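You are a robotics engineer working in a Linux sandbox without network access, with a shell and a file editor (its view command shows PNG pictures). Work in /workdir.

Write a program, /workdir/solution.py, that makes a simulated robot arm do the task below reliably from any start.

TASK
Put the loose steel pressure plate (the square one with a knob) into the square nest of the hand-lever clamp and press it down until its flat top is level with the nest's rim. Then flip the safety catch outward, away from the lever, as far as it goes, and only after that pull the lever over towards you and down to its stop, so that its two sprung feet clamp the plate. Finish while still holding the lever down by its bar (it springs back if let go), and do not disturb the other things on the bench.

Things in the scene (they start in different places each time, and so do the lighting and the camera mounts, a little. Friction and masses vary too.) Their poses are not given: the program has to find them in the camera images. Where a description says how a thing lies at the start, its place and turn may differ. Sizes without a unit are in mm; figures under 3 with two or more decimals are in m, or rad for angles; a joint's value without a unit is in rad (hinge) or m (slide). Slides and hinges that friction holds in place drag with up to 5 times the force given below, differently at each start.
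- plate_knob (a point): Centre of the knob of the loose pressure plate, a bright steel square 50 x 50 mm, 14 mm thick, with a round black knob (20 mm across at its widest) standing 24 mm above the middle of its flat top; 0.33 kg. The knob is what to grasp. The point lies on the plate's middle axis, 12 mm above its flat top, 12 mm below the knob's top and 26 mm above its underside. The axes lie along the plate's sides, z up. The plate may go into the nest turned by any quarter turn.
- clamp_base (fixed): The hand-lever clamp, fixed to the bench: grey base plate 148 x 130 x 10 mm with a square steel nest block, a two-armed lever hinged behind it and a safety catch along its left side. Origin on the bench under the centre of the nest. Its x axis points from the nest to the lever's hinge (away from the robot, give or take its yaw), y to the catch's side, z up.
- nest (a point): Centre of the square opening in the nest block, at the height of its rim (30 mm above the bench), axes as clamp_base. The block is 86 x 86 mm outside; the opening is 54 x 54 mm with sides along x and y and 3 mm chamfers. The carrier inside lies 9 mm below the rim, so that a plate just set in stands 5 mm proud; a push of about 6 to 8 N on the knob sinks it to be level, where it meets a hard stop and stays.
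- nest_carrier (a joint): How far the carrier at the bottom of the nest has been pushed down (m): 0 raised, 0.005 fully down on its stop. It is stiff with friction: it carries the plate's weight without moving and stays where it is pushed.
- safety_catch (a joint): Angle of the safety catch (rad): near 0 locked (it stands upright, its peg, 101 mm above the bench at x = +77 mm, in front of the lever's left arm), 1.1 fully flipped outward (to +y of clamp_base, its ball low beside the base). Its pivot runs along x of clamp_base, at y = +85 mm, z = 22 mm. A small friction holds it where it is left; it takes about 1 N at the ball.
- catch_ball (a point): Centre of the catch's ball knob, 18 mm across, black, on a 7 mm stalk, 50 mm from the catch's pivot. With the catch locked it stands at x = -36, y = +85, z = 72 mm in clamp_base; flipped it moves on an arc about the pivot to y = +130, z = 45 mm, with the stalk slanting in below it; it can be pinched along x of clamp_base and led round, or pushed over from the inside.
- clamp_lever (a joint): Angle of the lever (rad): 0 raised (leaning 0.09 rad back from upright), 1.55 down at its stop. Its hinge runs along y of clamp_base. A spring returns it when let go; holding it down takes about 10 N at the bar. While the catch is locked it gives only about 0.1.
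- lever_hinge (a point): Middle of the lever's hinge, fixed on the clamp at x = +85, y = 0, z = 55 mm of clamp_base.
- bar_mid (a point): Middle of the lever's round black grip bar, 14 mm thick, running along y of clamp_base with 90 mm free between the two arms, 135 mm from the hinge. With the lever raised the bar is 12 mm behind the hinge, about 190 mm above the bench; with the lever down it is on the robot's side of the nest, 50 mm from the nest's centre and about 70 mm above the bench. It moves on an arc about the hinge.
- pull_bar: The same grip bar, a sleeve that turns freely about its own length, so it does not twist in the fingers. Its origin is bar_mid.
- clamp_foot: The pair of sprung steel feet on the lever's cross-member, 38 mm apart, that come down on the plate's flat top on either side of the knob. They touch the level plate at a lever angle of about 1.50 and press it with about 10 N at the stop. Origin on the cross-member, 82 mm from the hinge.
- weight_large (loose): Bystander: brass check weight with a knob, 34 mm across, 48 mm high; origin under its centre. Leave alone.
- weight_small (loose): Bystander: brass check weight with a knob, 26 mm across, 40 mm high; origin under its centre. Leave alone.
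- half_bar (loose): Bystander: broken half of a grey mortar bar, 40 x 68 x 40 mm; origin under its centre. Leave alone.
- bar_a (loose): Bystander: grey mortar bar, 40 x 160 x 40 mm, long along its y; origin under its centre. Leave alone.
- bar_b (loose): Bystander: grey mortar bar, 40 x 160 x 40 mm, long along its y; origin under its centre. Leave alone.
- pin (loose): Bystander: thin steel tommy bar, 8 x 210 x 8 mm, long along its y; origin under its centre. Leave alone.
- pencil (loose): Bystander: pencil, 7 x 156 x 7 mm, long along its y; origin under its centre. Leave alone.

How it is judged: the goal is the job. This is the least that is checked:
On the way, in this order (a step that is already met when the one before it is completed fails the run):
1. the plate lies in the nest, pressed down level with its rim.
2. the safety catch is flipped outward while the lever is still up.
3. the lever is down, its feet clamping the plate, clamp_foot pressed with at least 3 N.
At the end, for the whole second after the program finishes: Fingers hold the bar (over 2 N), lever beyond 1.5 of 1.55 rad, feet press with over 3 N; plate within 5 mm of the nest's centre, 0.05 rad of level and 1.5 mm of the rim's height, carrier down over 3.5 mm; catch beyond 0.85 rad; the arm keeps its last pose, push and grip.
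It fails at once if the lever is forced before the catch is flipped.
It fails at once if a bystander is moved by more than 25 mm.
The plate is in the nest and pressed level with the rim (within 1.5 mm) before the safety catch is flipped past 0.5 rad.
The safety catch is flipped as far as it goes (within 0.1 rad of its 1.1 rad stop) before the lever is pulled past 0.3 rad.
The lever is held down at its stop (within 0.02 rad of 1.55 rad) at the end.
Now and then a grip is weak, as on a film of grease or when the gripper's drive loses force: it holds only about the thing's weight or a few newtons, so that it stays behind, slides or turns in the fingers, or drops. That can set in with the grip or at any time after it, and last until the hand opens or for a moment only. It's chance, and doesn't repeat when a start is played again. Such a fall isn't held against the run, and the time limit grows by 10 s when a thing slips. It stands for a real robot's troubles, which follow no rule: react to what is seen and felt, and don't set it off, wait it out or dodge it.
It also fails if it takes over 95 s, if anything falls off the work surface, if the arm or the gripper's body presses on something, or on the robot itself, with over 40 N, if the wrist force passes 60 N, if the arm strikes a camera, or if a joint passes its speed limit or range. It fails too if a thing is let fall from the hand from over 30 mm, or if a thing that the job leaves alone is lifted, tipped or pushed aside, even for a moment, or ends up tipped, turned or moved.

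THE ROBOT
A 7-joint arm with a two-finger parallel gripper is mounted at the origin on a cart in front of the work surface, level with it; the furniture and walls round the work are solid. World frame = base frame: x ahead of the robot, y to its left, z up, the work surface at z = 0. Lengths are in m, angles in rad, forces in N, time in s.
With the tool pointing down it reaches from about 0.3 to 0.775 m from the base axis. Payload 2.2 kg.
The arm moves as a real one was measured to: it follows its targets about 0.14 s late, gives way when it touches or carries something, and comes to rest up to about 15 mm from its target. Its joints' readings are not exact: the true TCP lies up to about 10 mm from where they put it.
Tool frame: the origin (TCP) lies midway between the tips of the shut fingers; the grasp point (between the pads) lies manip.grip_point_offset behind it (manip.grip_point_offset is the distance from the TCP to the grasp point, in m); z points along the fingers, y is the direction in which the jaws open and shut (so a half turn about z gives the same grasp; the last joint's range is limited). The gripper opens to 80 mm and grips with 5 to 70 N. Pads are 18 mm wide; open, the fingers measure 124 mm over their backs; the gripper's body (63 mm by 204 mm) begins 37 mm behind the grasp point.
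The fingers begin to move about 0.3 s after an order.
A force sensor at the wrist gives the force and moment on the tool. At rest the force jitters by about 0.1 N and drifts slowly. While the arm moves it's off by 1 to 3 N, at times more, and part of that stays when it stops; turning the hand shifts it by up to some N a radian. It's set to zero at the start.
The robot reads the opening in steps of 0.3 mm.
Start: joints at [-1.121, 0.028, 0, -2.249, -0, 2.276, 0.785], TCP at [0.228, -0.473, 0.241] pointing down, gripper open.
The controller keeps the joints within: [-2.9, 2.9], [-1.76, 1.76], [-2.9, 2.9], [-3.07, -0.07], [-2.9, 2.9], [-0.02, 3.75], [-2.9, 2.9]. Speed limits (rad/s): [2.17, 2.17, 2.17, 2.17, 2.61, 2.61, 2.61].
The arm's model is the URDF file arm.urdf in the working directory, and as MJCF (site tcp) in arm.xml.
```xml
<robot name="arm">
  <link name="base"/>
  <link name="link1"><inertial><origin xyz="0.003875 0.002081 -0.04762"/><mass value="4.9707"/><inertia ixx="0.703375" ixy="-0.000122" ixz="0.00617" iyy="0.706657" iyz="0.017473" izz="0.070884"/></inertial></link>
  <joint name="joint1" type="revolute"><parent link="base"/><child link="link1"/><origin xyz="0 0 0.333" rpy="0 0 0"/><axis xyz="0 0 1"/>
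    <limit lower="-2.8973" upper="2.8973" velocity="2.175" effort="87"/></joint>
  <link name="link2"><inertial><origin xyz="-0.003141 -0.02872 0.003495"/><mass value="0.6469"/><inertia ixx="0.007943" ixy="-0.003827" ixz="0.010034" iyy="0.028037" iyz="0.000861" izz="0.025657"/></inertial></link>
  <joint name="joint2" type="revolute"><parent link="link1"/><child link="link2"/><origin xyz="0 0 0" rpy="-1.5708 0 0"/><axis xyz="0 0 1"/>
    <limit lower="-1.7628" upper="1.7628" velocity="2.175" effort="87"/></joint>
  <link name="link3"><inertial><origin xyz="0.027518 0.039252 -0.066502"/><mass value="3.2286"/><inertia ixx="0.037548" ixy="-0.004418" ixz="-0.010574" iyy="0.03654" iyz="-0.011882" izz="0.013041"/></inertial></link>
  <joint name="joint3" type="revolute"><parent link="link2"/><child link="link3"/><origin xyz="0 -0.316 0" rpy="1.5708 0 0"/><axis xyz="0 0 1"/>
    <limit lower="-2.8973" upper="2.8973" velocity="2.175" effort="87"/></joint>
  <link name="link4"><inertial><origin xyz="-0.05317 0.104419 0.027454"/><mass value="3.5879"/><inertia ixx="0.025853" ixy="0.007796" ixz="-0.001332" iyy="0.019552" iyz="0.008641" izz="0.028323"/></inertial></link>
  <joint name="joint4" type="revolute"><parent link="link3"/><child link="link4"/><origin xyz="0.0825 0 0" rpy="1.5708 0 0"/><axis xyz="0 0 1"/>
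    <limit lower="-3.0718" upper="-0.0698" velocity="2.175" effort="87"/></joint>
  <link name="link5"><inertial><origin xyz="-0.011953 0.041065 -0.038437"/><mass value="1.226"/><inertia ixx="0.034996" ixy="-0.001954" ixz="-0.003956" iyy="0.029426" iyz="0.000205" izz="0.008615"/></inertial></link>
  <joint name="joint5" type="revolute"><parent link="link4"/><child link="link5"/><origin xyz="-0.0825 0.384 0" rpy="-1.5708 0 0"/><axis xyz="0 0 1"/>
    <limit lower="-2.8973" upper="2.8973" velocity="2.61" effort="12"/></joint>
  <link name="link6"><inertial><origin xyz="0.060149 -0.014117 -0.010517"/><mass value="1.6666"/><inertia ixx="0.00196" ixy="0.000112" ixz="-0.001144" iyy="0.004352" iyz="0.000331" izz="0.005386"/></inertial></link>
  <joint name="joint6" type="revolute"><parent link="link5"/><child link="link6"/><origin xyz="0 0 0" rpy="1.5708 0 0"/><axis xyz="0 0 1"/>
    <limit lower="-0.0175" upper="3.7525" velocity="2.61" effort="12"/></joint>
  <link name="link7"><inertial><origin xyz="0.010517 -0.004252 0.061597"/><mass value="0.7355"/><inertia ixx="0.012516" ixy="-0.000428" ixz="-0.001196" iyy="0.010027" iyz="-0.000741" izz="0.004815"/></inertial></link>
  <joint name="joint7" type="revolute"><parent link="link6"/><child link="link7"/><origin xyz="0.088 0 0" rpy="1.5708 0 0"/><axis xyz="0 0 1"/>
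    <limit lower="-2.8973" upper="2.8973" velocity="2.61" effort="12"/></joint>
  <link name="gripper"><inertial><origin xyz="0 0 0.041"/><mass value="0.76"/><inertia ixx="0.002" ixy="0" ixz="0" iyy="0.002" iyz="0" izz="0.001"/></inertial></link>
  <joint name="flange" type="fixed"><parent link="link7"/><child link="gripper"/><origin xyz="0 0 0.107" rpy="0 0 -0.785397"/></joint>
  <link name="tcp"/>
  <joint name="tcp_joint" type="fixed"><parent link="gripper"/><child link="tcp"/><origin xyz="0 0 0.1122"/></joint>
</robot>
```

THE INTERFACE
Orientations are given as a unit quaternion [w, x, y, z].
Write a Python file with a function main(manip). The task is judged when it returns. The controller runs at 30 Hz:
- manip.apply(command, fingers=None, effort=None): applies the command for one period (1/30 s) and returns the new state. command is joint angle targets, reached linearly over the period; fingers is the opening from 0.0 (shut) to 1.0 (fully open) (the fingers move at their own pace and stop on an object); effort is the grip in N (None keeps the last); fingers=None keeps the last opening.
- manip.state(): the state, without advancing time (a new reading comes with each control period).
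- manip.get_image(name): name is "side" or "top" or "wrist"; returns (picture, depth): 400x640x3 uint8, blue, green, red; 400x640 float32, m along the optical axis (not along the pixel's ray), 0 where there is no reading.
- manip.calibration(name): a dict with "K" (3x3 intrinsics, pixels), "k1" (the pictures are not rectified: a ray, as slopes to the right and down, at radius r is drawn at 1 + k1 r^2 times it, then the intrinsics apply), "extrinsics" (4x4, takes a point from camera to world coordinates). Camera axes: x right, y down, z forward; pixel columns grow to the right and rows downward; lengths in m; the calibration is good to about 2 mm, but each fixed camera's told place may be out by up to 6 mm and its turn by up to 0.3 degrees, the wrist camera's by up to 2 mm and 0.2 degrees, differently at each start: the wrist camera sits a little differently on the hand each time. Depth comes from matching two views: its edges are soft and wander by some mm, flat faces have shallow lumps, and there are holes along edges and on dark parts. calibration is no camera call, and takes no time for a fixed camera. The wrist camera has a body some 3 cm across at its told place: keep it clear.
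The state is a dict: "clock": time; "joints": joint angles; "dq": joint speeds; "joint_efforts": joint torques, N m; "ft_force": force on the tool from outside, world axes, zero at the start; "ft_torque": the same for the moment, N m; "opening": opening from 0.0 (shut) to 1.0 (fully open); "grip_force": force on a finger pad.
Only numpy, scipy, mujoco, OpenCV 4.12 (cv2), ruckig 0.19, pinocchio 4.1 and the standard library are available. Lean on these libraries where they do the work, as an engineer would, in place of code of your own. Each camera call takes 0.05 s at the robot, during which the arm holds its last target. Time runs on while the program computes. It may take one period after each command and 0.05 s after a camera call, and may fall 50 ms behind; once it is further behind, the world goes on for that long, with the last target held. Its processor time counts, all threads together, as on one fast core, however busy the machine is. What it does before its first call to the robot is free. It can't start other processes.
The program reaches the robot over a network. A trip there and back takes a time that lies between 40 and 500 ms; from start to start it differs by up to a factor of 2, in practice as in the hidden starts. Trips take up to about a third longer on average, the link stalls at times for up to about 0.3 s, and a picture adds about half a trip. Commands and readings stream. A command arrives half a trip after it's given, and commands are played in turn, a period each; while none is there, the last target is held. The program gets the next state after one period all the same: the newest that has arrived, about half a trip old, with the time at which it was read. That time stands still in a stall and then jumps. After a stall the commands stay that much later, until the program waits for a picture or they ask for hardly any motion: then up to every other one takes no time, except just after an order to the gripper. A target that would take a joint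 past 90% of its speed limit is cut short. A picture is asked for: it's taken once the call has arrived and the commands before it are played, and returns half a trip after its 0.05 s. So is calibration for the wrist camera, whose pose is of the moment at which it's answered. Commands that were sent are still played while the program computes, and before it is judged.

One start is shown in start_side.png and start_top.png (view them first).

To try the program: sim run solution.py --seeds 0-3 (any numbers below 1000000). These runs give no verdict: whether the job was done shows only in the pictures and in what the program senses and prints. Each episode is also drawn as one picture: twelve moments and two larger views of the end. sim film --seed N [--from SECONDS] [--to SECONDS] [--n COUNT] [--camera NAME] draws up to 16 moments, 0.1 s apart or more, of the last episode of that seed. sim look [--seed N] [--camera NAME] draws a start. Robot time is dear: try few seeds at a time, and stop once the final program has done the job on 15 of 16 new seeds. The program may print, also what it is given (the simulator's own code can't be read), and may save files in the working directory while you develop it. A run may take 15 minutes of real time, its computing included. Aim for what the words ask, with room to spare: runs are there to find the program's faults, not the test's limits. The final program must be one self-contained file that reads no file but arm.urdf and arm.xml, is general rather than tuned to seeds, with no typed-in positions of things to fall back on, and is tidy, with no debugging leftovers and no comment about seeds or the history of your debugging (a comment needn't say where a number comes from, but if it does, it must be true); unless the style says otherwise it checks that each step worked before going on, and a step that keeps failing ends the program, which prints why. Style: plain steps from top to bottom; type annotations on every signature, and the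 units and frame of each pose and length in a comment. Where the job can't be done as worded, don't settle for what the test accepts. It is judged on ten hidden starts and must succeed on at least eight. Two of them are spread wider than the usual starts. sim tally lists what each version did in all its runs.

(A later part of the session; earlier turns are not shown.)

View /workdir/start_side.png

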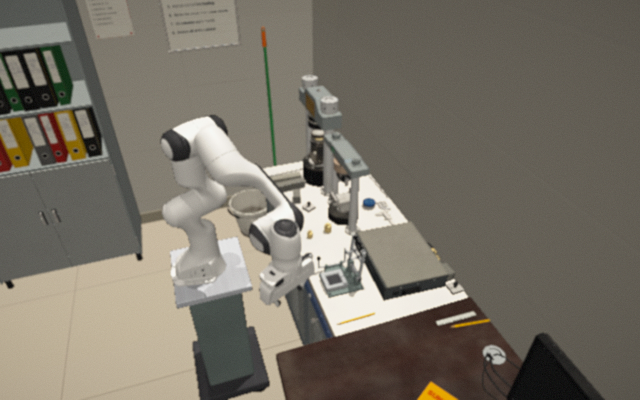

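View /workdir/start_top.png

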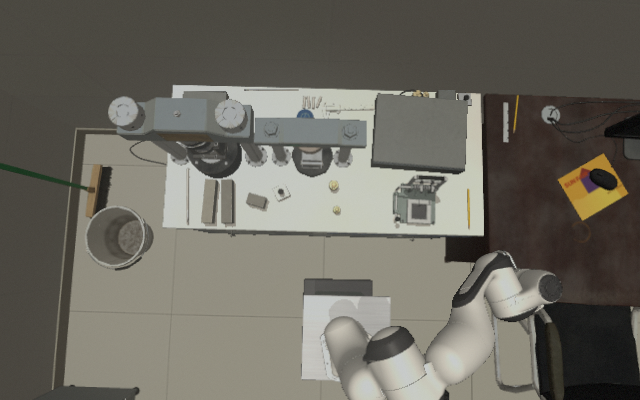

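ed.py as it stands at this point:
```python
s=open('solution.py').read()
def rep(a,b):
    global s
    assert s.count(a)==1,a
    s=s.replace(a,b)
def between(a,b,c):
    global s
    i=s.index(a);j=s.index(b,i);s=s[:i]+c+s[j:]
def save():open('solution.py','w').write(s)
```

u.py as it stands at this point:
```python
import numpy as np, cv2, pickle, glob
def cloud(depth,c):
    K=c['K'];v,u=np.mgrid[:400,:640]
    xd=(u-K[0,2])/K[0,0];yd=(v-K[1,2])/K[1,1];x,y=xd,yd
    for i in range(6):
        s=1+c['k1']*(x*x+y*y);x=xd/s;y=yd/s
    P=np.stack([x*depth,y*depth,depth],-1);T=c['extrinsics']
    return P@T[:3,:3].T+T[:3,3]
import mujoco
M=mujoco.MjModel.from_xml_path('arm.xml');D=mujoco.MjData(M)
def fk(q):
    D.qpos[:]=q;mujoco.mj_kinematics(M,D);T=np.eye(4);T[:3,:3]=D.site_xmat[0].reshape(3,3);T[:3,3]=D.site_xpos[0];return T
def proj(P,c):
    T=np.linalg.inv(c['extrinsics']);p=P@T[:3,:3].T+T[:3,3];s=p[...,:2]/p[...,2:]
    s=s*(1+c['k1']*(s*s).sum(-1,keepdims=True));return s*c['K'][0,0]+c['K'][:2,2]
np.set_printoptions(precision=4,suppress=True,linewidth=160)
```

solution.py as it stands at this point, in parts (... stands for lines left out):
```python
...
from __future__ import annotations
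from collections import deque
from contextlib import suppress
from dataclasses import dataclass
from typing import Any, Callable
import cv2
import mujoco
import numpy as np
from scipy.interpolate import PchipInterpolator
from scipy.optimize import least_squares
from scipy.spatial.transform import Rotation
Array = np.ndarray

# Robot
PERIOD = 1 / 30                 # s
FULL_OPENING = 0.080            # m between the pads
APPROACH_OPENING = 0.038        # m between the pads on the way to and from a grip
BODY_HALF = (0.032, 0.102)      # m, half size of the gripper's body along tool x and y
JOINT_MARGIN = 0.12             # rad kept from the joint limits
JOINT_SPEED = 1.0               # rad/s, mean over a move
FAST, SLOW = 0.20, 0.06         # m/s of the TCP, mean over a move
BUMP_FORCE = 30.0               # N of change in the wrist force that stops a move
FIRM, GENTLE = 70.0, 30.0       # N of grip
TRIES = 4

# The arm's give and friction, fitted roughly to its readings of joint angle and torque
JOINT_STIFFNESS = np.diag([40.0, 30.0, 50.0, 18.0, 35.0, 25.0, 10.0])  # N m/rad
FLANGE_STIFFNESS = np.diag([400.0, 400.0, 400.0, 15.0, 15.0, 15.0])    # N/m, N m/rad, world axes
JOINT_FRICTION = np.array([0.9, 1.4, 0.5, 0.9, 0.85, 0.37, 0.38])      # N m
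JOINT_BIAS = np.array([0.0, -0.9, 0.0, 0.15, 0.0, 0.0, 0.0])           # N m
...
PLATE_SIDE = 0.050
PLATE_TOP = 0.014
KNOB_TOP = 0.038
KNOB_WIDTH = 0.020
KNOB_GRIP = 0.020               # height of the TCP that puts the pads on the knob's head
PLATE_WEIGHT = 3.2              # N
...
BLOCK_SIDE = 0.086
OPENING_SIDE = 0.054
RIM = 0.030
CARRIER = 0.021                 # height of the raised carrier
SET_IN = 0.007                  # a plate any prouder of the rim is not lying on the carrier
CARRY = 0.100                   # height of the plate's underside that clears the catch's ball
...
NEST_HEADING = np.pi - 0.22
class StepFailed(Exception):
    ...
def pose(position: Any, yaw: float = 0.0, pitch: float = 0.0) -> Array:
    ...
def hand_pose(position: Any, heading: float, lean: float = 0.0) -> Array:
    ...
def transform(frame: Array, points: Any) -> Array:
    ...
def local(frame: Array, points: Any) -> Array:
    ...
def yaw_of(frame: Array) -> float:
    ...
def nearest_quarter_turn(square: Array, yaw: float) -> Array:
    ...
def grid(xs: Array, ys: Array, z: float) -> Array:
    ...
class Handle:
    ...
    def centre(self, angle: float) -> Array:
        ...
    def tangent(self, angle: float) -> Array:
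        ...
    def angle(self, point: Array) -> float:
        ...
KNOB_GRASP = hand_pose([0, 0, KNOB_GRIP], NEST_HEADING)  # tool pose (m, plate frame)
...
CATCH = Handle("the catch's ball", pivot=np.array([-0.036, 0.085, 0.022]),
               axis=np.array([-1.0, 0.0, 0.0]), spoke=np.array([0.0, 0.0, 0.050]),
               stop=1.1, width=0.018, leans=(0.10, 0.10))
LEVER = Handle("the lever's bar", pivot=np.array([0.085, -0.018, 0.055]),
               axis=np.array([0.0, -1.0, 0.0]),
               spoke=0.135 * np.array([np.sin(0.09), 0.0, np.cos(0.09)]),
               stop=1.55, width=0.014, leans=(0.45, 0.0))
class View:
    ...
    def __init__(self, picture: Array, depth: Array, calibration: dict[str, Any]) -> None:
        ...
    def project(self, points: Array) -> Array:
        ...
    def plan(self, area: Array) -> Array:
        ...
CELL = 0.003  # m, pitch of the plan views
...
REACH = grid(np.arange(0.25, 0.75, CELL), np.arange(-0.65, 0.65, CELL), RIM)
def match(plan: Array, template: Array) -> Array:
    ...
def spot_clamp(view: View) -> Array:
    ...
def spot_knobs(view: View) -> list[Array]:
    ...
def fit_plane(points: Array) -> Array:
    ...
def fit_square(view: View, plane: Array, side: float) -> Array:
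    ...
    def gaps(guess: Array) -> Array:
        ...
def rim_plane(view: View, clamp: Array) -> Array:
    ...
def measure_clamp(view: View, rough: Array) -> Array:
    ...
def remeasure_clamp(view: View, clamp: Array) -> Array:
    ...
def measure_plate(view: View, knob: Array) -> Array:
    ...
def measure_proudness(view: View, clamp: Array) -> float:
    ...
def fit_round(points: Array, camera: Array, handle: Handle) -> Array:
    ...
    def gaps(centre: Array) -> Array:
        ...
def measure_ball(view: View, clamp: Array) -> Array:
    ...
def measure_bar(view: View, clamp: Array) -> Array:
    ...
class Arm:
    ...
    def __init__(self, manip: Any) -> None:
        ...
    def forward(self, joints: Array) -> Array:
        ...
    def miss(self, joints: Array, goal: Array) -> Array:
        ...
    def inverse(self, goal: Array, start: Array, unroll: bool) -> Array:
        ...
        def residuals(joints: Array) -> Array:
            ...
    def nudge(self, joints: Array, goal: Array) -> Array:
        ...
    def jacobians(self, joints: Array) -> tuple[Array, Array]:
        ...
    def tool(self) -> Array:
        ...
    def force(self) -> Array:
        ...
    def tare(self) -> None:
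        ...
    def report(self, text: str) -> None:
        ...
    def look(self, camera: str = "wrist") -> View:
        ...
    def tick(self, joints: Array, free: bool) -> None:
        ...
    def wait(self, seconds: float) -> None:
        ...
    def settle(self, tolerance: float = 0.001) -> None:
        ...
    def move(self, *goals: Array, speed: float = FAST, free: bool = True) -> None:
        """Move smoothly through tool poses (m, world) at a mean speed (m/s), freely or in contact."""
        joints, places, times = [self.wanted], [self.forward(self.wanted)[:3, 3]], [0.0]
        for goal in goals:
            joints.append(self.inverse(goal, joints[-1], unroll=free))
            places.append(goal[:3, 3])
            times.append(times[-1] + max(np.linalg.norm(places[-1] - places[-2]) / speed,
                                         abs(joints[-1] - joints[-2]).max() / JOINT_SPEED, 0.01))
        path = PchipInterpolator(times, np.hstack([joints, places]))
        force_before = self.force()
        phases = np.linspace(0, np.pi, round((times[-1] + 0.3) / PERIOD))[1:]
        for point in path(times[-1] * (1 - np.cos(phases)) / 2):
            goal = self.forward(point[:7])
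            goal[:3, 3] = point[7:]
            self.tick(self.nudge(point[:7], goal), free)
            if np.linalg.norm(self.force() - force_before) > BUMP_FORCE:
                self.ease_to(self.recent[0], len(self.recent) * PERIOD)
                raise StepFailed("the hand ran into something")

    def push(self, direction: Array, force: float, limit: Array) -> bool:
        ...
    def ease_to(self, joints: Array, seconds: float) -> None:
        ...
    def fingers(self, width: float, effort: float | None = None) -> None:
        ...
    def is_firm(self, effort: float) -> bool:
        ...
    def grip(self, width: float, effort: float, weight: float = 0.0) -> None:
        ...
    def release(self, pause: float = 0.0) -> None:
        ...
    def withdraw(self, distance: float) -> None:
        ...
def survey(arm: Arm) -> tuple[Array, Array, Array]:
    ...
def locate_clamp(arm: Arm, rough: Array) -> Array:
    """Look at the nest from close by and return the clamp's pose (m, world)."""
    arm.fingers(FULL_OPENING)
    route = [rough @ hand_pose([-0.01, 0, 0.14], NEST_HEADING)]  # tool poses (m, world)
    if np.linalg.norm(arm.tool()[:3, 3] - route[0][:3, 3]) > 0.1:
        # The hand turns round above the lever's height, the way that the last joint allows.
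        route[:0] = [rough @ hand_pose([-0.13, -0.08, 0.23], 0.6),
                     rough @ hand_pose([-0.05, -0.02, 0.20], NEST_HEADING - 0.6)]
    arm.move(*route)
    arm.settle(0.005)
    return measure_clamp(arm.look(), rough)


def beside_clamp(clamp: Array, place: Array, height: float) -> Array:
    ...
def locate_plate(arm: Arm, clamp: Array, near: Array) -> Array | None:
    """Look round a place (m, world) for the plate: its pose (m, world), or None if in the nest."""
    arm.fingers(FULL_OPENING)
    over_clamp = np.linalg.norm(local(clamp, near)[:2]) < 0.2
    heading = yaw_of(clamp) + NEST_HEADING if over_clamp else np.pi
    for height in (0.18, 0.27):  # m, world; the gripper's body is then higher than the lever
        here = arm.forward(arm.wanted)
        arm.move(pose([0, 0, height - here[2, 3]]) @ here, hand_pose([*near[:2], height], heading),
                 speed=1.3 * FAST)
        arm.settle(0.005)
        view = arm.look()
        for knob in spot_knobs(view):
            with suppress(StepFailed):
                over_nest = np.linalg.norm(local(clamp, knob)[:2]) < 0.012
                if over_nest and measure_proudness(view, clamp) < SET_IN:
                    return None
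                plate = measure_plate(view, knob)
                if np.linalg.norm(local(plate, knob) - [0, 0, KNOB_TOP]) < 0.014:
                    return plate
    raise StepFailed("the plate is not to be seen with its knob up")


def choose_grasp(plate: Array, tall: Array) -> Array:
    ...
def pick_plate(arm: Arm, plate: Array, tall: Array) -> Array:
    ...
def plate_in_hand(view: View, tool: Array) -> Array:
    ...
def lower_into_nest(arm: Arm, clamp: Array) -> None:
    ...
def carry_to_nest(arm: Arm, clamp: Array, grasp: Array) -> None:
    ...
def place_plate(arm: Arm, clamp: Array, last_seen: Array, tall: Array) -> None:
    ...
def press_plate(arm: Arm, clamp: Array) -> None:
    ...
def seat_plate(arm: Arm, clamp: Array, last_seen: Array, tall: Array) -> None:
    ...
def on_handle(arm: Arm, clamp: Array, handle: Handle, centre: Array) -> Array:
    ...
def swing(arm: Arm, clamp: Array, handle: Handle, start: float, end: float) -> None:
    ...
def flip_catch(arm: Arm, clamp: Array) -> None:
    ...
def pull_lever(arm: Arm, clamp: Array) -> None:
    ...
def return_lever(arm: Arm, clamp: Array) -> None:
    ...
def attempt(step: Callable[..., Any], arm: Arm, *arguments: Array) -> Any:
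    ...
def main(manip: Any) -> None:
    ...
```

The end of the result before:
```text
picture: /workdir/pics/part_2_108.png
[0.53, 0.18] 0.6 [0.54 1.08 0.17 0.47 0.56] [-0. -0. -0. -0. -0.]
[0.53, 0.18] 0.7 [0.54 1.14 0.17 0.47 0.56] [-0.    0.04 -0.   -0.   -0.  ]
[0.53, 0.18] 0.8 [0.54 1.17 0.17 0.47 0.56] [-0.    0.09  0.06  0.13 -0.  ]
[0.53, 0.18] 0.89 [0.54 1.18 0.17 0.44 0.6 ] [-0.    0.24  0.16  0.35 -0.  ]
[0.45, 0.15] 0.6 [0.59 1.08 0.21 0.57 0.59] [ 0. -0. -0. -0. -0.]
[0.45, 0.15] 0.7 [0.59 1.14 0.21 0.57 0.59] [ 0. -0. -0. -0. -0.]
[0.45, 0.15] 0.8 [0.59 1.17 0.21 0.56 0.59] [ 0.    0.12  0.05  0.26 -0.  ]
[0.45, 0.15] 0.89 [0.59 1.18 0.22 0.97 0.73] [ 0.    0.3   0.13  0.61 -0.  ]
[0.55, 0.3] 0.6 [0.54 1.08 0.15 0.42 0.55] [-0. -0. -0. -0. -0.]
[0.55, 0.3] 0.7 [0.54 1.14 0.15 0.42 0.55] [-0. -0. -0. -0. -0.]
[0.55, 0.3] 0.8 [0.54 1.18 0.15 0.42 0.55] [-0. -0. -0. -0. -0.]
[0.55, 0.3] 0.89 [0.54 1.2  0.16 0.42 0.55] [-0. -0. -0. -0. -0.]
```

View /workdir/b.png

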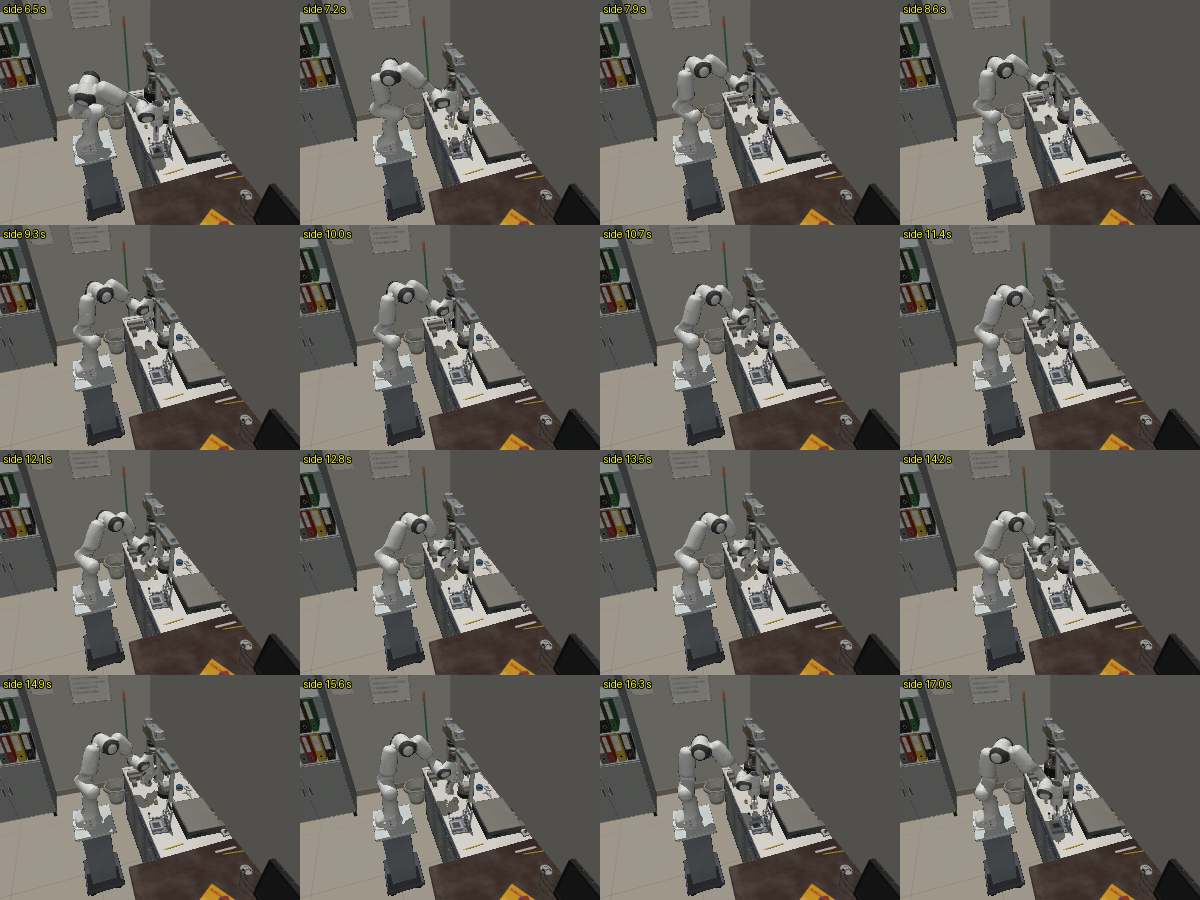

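```bash
cd /workdir; cat > kin3.py <<'E'
exec(open('kin.py').read().split('for x in')[0])
for x in(.43,.47,.52):
 for y in(-.06,-.2,-.36):
  for yaw in(-.5,.1,.3,.55):
    m=Mn();a=m.a=Arm(m);C=pose([x,y,0],yaw);v=[];Q=[];p=np.array([.5,.25,0])
    def f():v.append(m.v);m.v=0;Q.append(a.wanted[2])
    try:
        with suppress(AttributeError):locate_clamp(a,C)
        f()
        with suppress(AttributeError):locate_plate(a,C,p)
        f();a.move(hand_pose([.5,.25,.12],3));a.move(beside_clamp(C,p,.12),C@pose([0,0,.1])@KNOB_GRASP);f()
        a.move(C@pose([0,0,.016])@KNOB_GRASP,speed=.09);f();a.withdraw(.08);a.move(on_handle(a,C,CATCH,CATCH.centre(0)+[0,.01,.06]));f()
        print(x,y,yaw,np.round(v,1),np.round(Q,1),round(m.mar,2),round(m.t,1))
    except StepFailed as e:print(x,y,yaw,e,np.round(v,1))
E
python kin3.py | grep -v ' -0.5 \['; cp solution.py d/v1.py; python - <<'E'
from ed import *
rep('JOINT_SPEED = 1.0               # rad/s, mean over a move','JOINT_SPEED = 1.0               # rad/s, mean over a move\nJOINT_PEAK = 1.35               # rad/s, at most')
between('        force_before = self.force()','            goal = self.forward(point','''        progress = times[-1] * (1 - np.cos(np.linspace(0, np.pi, 101))) / 2
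        shortest = 100 * abs(np.diff(path(progress)[:, :7], axis=0)).max() / JOINT_PEAK  # s
        phases = np.linspace(0, np.pi, 1 + round(max(times[-1] + 0.3, shortest) / PERIOD))[1:]
        force_before = self.force()
        for point in path(times[-1] * (1 - np.cos(phases)) / 2):
''')
rep('[-0.01, 0, 0.14], NEST_HEADING)]','[-0.03, 0, 0.14], NEST_HEADING - 0.35)]')
rep('[-0.05, -0.02, 0.20], NEST_HEADING - 0.6)','[-0.06, -0.02, 0.20], NEST_HEADING - 0.9)')
rep('yaw_of(clamp) + NEST_HEADING if over_clamp else np.pi','yaw_of(clamp) + NEST_HEADING - 0.35 if over_clamp else np.pi  # rad, world')
save()
E
echo; python kin3.py
```

```text
0.43 -0.06 0.1 [1.5 0.8 0.6 0.3 1.3] [ 0. -0. -0. -0. -0.] 0.23 11.9
0.43 -0.06 0.3 [1.4 0.9 0.8 0.3 1.3] [ 0. -0. -0. -0. -0.] 0.18 11.7
0.43 -0.06 0.55 [1.6 1.2 1.2 0.6 1.3] [-1.1 -0.   0.5  0.1 -0.1] 0.09 13.1
0.43 -0.2 0.1 [1.5 0.9 0.6 0.3 1.3] [-0. -0. -0. -0. -0.] 0.21 12.7
0.43 -0.2 0.3 [1.7 2.5 1.1 0.4 1.3] [ 0.8  0.3  0.4  0.1 -0. ] 0.11 14.2
0.43 -0.2 0.55 [1.9 2.5 1.5 0.8 1.4] [ 1.3  0.4  1.   0.4 -0.1] 0.03 15.9
0.43 -0.36 0.1 [1.6 1.4 0.9 0.2 1.3] [0.5 0.4 0.4 0.2 0. ] 0.12 14.2
0.43 -0.36 0.3 [1.9 2.1 1.  0.4 1.3] [0.9 0.2 0.8 0.5 0. ] 0.1 14.5
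0.43 -0.36 0.55 [1.9 1.6 1.7 0.4 1.5] [1.3 1.  1.2 0.8 0. ] 0.06 15.2
0.47 -0.06 0.1 [1.5 0.8 0.5 0.3 1.3] [-0. -0. -0. -0.  0.] 0.35 11.9
0.47 -0.06 0.3 [1.4 0.9 0.7 0.3 1.3] [-0. -0. -0. -0. -0.] 0.31 11.7
0.47 -0.06 0.55 [1.5 1.5 0.9 0.3 1.3] [ 0.4 -0.   0.2  0.  -0. ] 0.12 13.0
0.47 -0.2 0.1 [1.5 0.9 0.6 0.3 1.3] [-0. -0. -0. -0.  0.] 0.25 12.6
0.47 -0.2 0.3 [1.5 1.7 0.8 0.3 1.3] [ 0.3 -0.   0.2  0.1  0. ] 0.12 12.8
0.47 -0.2 0.55 [1.9 2.1 1.4 0.6 1.4] [ 1.   0.6  0.8  0.4 -0. ] 0.09 13.6
0.47 -0.36 0.1 [1.5 1.4 0.7 0.2 1.3] [ 0.3 -0.   0.3  0.1  0.1] 0.12 14.0
0.47 -0.36 0.3 [1.8 1.6 0.9 0.3 1.3] [0.8 0.4 0.7 0.4 0.1] 0.1 14.4
0.47 -0.36 0.55 [1.8 1.5 1.4 0.4 1.4] [1.2 1.  1.1 0.8 0.1] 0.07 14.9
0.52 -0.06 0.1 [1.5 0.8 0.5 0.3 1.3] [-0. -0. -0. -0.  0.] 0.47 12.0
0.52 -0.06 0.3 [1.4 0.9 0.8 0.3 1.3] [-0. -0. -0. -0.  0.] 0.34 11.8
0.52 -0.06 0.55 [1.5 1.3 1.1 0.3 1.3] [ 0.1 -0.   0.1  0.   0. ] 0.12 11.7
0.52 -0.2 0.1 [1.5 0.9 0.6 0.3 1.3] [-0. -0. -0. -0.  0.] 0.29 12.6
0.52 -0.2 0.3 [1.5 1.1 0.7 0.3 1.3] [ 0.1 -0.   0.1  0.   0. ] 0.12 12.7
0.52 -0.2 0.55 [1.8 1.8 1.  0.4 1.3] [0.8 0.3 0.6 0.3 0. ] 0.1 13.0
0.52 -0.36 0.1 [1.5 1.1 0.6 0.2 1.3] [ 0.2 -0.   0.1  0.1  0.1] 0.12 14.1
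0.52 -0.36 0.3 [1.4 1.4 0.8 0.2 1.3] [0.6 0.3 0.5 0.4 0.1] 0.11 13.8
0.52 -0.36 0.55 [1.7 1.5 1.2 0.3 1.3] [1.1 0.8 1.  0.8 0.1] 0.08 14.7

0.43 -0.06 -0.5 [1.4 0.9 0.5 0.3 1.3] [ 0. -0. -0. -0. -0.] 0.1 12.4
0.43 -0.06 0.1 [1.4 0.9 0.6 0.3 1.3] [ 0. -0. -0. -0. -0.] 0.23 11.9
0.43 -0.06 0.3 [1.3 0.9 0.8 0.3 1.3] [ 0. -0. -0. -0. -0.] 0.18 11.8
0.43 -0.06 0.55 [1.3 0.9 1.2 0.6 1.3] [ 0.  -0.   0.5  0.1 -0.1] 0.1 12.1
0.43 -0.2 -0.5 [1.3 0.9 0.6 0.3 1.3] [-0. -0. -0. -0. -0.] 0.25 13.1
0.43 -0.2 0.1 [1.3 0.9 0.6 0.3 1.3] [ 0. -0. -0. -0. -0.] 0.23 12.8
0.43 -0.2 0.3 [1.3 0.9 1.1 0.4 1.3] [-0.  -0.   0.4  0.1 -0. ] 0.11 13.0
0.43 -0.2 0.55 [1.4 1.3 1.3 0.8 1.4] [ 0.6 -0.   1.   0.4 -0.1] 0.03 16.6
0.43 -0.36 -0.5 [1.4 1.  0.6 0.2 1.3] [-0. -0. -0. -0.  0.] 0.48 13.8
0.43 -0.36 0.1 [1.4 1.  0.9 0.2 1.3] [-0.  -0.   0.4  0.2  0. ] 0.12 14.3
0.43 -0.36 0.3 [1.4 1.3 1.  0.4 1.3] [ 0.2 -0.   0.8  0.5  0. ] 0.11 14.2
0.43 -0.36 0.55 [1.3 1.5 1.6 0.4 1.5] [0.8 0.5 1.2 0.8 0. ] 0.1 16.5
0.47 -0.06 -0.5 [1.3 0.8 0.5 0.3 1.3] [-0. -0. -0. -0. -0.] 0.16 13.1
0.47 -0.06 0.1 [1.4 0.8 0.5 0.3 1.3] [-0. -0. -0. -0.  0.] 0.35 11.9
0.47 -0.06 0.3 [1.4 0.8 0.7 0.3 1.3] [-0. -0. -0. -0. -0.] 0.31 11.8
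0.47 -0.06 0.55 [1.4 0.8 0.9 0.3 1.3] [-0.  -0.   0.2  0.  -0. ] 0.12 11.8
0.47 -0.2 -0.5 [1.3 0.9 0.6 0.3 1.3] [-0. -0. -0. -0. -0.] 0.34 13.1
0.47 -0.2 0.1 [1.3 0.9 0.6 0.3 1.3] [-0. -0. -0. -0.  0.] 0.26 12.7
0.47 -0.2 0.3 [1.3 0.9 0.7 0.3 1.3] [ 0.  -0.   0.2  0.1  0. ] 0.12 12.9
0.47 -0.2 0.55 [1.4 1.2 1.3 0.6 1.3] [ 0.1 -0.   0.8  0.4 -0. ] 0.09 13.1
0.47 -0.36 -0.5 [1.4 0.9 0.6 0.2 1.3] [-0. -0. -0. -0. -0.] 0.58 13.8
0.47 -0.36 0.1 [1.4 0.9 0.7 0.2 1.3] [-0.   0.   0.3  0.1  0.1] 0.12 14.3
0.47 -0.36 0.3 [1.4 0.9 0.9 0.3 1.3] [ 0.  -0.   0.7  0.4  0.1] 0.1 14.2
0.47 -0.36 0.55 [1.3 1.4 1.5 0.4 1.3] [0.6 0.2 1.1 0.8 0.1] 0.07 15.4
0.52 -0.06 -0.5 [1.4 0.8 0.6 0.3 1.3] [-0.  -0.  -0.  -0.  -0.1] 0.27 13.2
0.52 -0.06 0.1 [1.4 0.8 0.5 0.3 1.3] [-0. -0. -0. -0.  0.] 0.48 12.1
0.52 -0.06 0.3 [1.4 0.8 0.7 0.3 1.3] [-0. -0. -0. -0.  0.] 0.35 11.9
0.52 -0.06 0.55 [1.4 0.8 1.1 0.3 1.3] [-0.  -0.   0.1  0.   0. ] 0.12 11.8
0.52 -0.2 -0.5 [1.3 0.9 0.5 0.2 1.3] [-0. -0. -0. -0. -0.] 0.45 13.3
0.52 -0.2 0.1 [1.3 0.9 0.6 0.2 1.3] [-0. -0. -0. -0.  0.] 0.29 12.7
0.52 -0.2 0.3 [1.4 0.9 0.7 0.2 1.3] [-0.  -0.   0.1  0.   0. ] 0.12 12.9
0.52 -0.2 0.55 [1.4 0.9 1.  0.4 1.3] [-0.  -0.   0.6  0.3  0. ] 0.1 12.9
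0.52 -0.36 -0.5 [1.3 0.9 0.5 0.2 1.3] [-0. -0. -0. -0. -0.] 0.6 13.7
0.52 -0.36 0.1 [1.4 0.8 0.6 0.2 1.3] [ 0.  -0.   0.1  0.1  0.1] 0.12 14.3
0.52 -0.36 0.3 [1.4 0.9 0.8 0.2 1.2] [-0.  -0.   0.5  0.4  0.1] 0.11 14.3
0.52 -0.36 0.55 [1.4 1.5 1.2 0.3 1.2] [ 0.5 -0.   1.   0.8  0.1] 0.08 14.9
```

```bash
cd /workdir; for s in $(seq 300 379); do sim look --seed $s --camera top | awk '{print $2}' | xargs -I{} mv {} d/start_$s.png; done
python - <<'E'
from u import *
from solution import *
(im,d),c=pickle.load(open('d/p_311710.pkl','rb'))['top'];R=[]
for s in range(300,380):
    v=View(cv2.imread(f'd/start_{s}.png'),d,c)
    try:C=spot_clamp(v);k=[k for k in spot_knobs(v) if np.linalg.norm(local(C,k)[:2])>.13][0];R.append([s,*C[:2,3],yaw_of(C),*k[:2],yaw_of(C)-np.arctan2(C[1,3],C[0,3]),v.grey[150:230,170:480].mean()])
    except Exception as e:print(s,e)
R=np.array(R);print(R.min(0),R.max(0))
for n,k in(('swivel',-R[:,6]),('column',-R[:,2]-.17*R[:,3]),('platefar',-R[:,4]),('dark',R[:,7])):print(n);print(R[np.argsort(k)[:3]].round(2))
E
```

```text
[300.       0.406   -0.371   -0.6      0.4045   0.0613  -0.8053 131.0977] [379.       0.61     0.127    0.375    0.5912   0.3822   0.9808 178.5595]
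swivel
[[329.     0.42  -0.34   0.3    0.46   0.35   0.98 152.94]
 [357.     0.48  -0.3    0.37   0.49   0.22   0.93 158.83]
 [354.     0.45  -0.34   0.22   0.53   0.23   0.88 148.85]]
column
[[335.     0.61   0.13  -0.6    0.45   0.15  -0.81 158.3 ]
 [338.     0.46  -0.02  -0.     0.43   0.22   0.04 151.36]
 [304.     0.45  -0.09   0.07   0.41   0.16   0.28 143.29]]
platefar
[[342.     0.49  -0.27  -0.23   0.59   0.32   0.27 163.07]
 [375.     0.51  -0.09  -0.23   0.59   0.29  -0.05 151.63]
 [372.     0.48  -0.21  -0.3    0.58   0.35   0.11 169.02]]
dark
[[353.     0.43  -0.36   0.15   0.43   0.09   0.85 131.1 ]
 [310.     0.45  -0.24   0.07   0.51   0.09   0.57 135.  ]
 [378.     0.47  -0.22  -0.3    0.46   0.38   0.14 137.29]]
```

```bash
cd /workdir; python - <<'E'
import cv2,numpy as np
T=[cv2.resize(cv2.imread(f'd/start_{s}.png')[115:255,150:500],None,fx=2.6,fy=2.6,interpolation=cv2.INTER_CUBIC) for s in(335,338,342,375,372,353)]
cv2.imwrite('a.png',np.vstack([np.hstack(T[i:i+2]) for i in(0,2,4)]))
E
```

View /workdir/a.png

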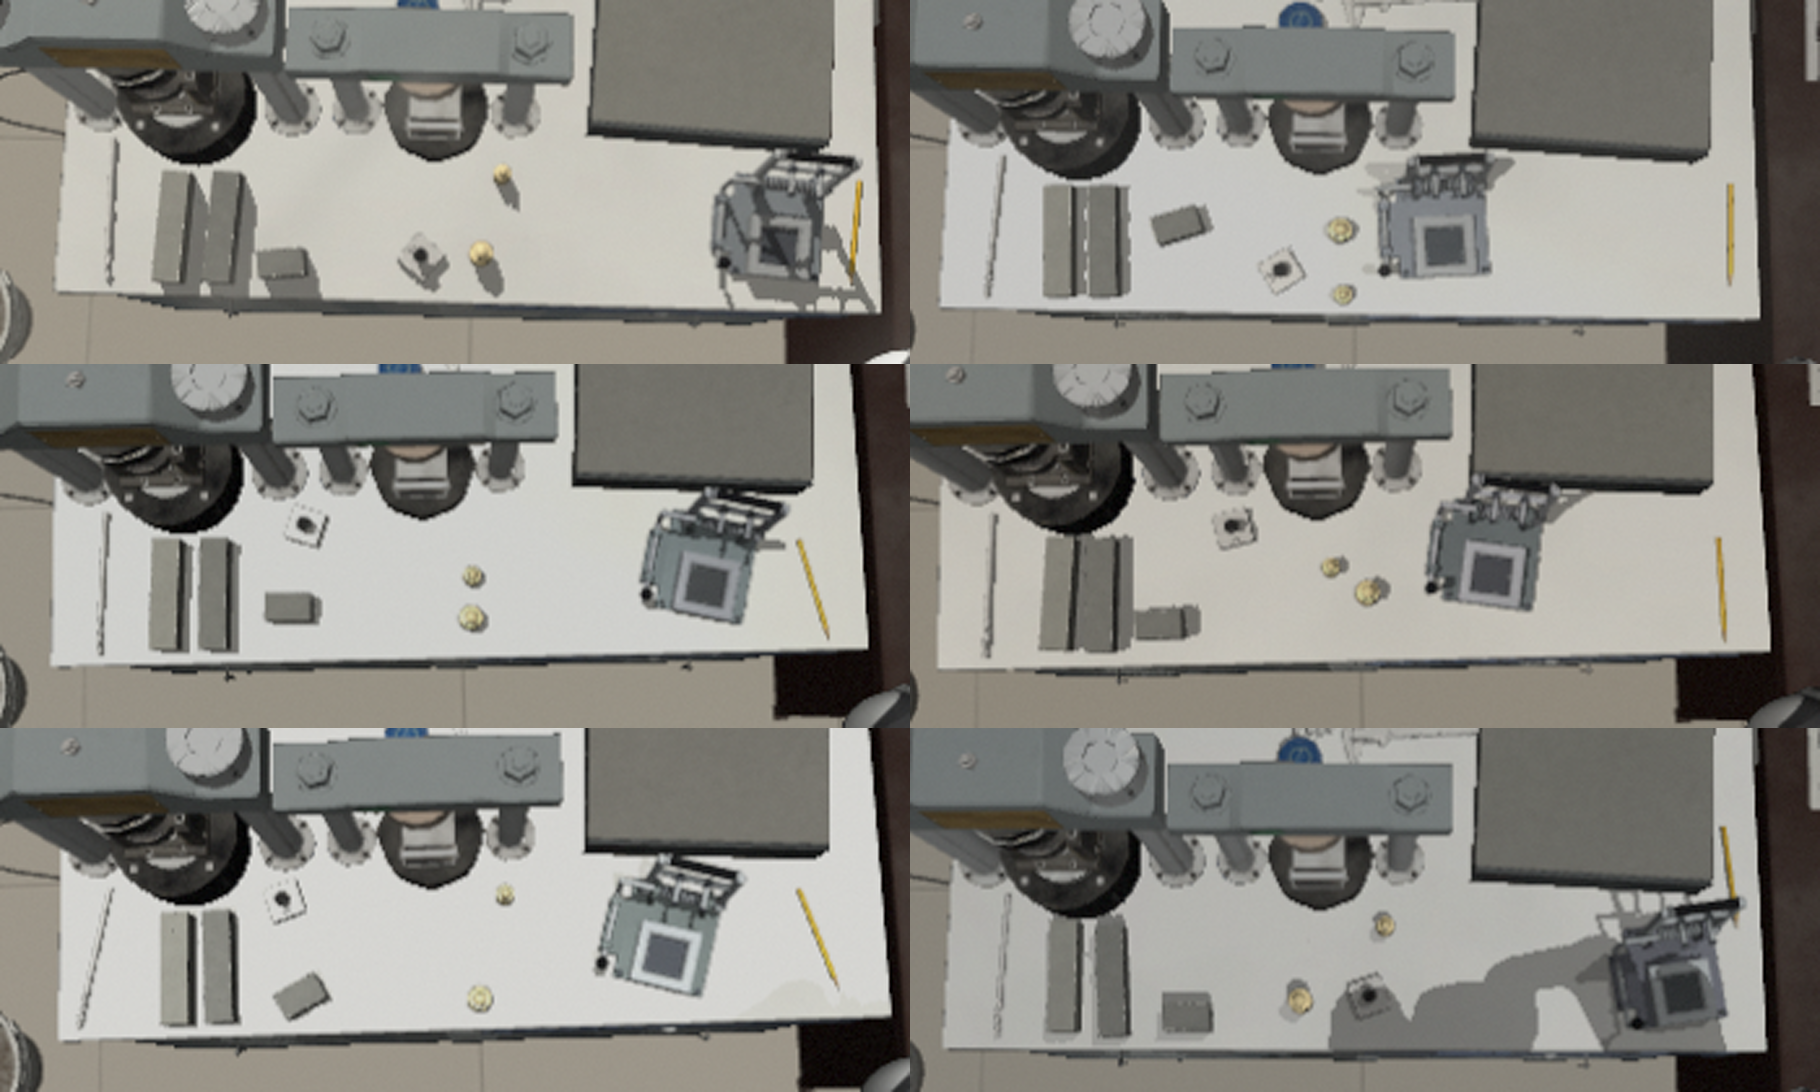

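```bash
cd /workdir; python - <<'E'
from u import *
from solution import *
for s in range(6):
    I=pickle.load(open(f'd/s{s}.pkl','rb'))['ims'];i=I[0];P=View(i['im'],i['d'],i['c']).points;P=P[(P[:,2]>.07)&(P[:,2]<.25)&(P[:,0]>.4)]
    print(s,np.array([P[abs(P[:,1]-y)<.015][:,0].min(initial=.9) for y in np.arange(.03,.52,.03)]).round(3))
i=pickle.load(open('d/s2.pkl','rb'))['ims'][2];P=View(i['im'],i['d'],i['c']).points
for lo in(.035,.07):
  Q=P[(P[:,2]>lo)&(P[:,2]<.14)&(P[:,0]>.57)];print('w',np.array([np.percentile(np.r_[Q[abs(Q[:,1]-y)<.015][:,0],.9],3) for y in np.arange(.03,.52,.03)]).round(3))
print('disc',np.median(P[(abs(P[:,0]-.61)<.008)&(abs(P[:,1]-.15)<.02)][:,2]))
(im,d),c=pickle.load(open('d/p_311710.pkl','rb'))['top'];R=[]
span=np.arange(-22,23)*CELL
for s in [*range(100,116),*range(300,380)]:
    v=View(cv2.imread(f'd/start_{s}.png'),d,c);plan=v.plan(REACH);A=B=0
    for yaw in np.linspace(-.9,.9,25):
        x,y,_=np.moveaxis(local(pose([0,0,0],yaw),grid(span,span,0.)),-1,0);side=2*np.maximum(abs(x),abs(y))
        t=np.select([side<OPENING_SIDE,side<BLOCK_SIDE,(x>-.05)&(y>-.053)],[.35,.75,.55],1.);a=match(plan,t);b=match(plan,t[10:-10,10:-10]);A=np.maximum(A,a);B=np.maximum(B,(a+b)/2)
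    c0=REACH[np.unravel_index(B.argmax(),B.shape)];n=np.linalg.norm(REACH-c0,axis=-1)<.03
    R.append([s,*c0[:2],A[n].max(),A[~n].max(),B[n].max(),B[~n].max()])
R=np.array(R);print(R[np.argsort(R[:,5]-R[:,6])[:6]].round(2))
E
```

```text
0 [0.636 0.9   0.667 0.603 0.602 0.607 0.9   0.642 0.64  0.659 0.643 0.645 0.9   0.609 0.578 0.575 0.576]
1 [0.631 0.636 0.9   0.594 0.595 0.596 0.791 0.64  0.634 0.647 0.634 0.635 0.811 0.616 0.579 0.572 0.572]
2 [0.64  0.9   0.61  0.604 0.608 0.61  0.659 0.643 0.643 0.669 0.64  0.639 0.653 0.602 0.582 0.575 0.583]
3 [0.64  0.9   0.603 0.598 0.596 0.602 0.642 0.638 0.64  0.9   0.634 0.634 0.669 0.592 0.579 0.573 0.579]
4 [0.631 0.9   0.604 0.593 0.592 0.597 0.9   0.629 0.631 0.9   0.628 0.628 0.643 0.594 0.563 0.56  0.564]
5 [0.633 0.665 0.598 0.592 0.595 0.6   0.9   0.635 0.639 0.9   0.629 0.631 0.653 0.599 0.576 0.571 0.57 ]
w [0.632 0.618 0.571 0.593 0.592 0.6   0.613 0.648 0.646 0.588 0.604 0.604 0.613 0.607 0.9   0.9   0.9  ]
w [0.624 0.63  0.592 0.579 0.604 0.604 0.9   0.648 0.646 0.587 0.638 0.614 0.612 0.629 0.9   0.9   0.9  ]
disc 0.1142798002768233
[[335.     0.45  -0.37   0.62   0.63   0.72   0.63]
 [358.     0.47  -0.36   0.7    0.65   0.75   0.6 ]
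 [357.     0.48  -0.3    0.69   0.65   0.79   0.64]
 [364.     0.47  -0.19   0.69   0.67   0.75   0.6 ]
 [373.     0.46  -0.35   0.72   0.65   0.8    0.62]
 [102.     0.45  -0.24   0.73   0.66   0.81   0.62]]
```

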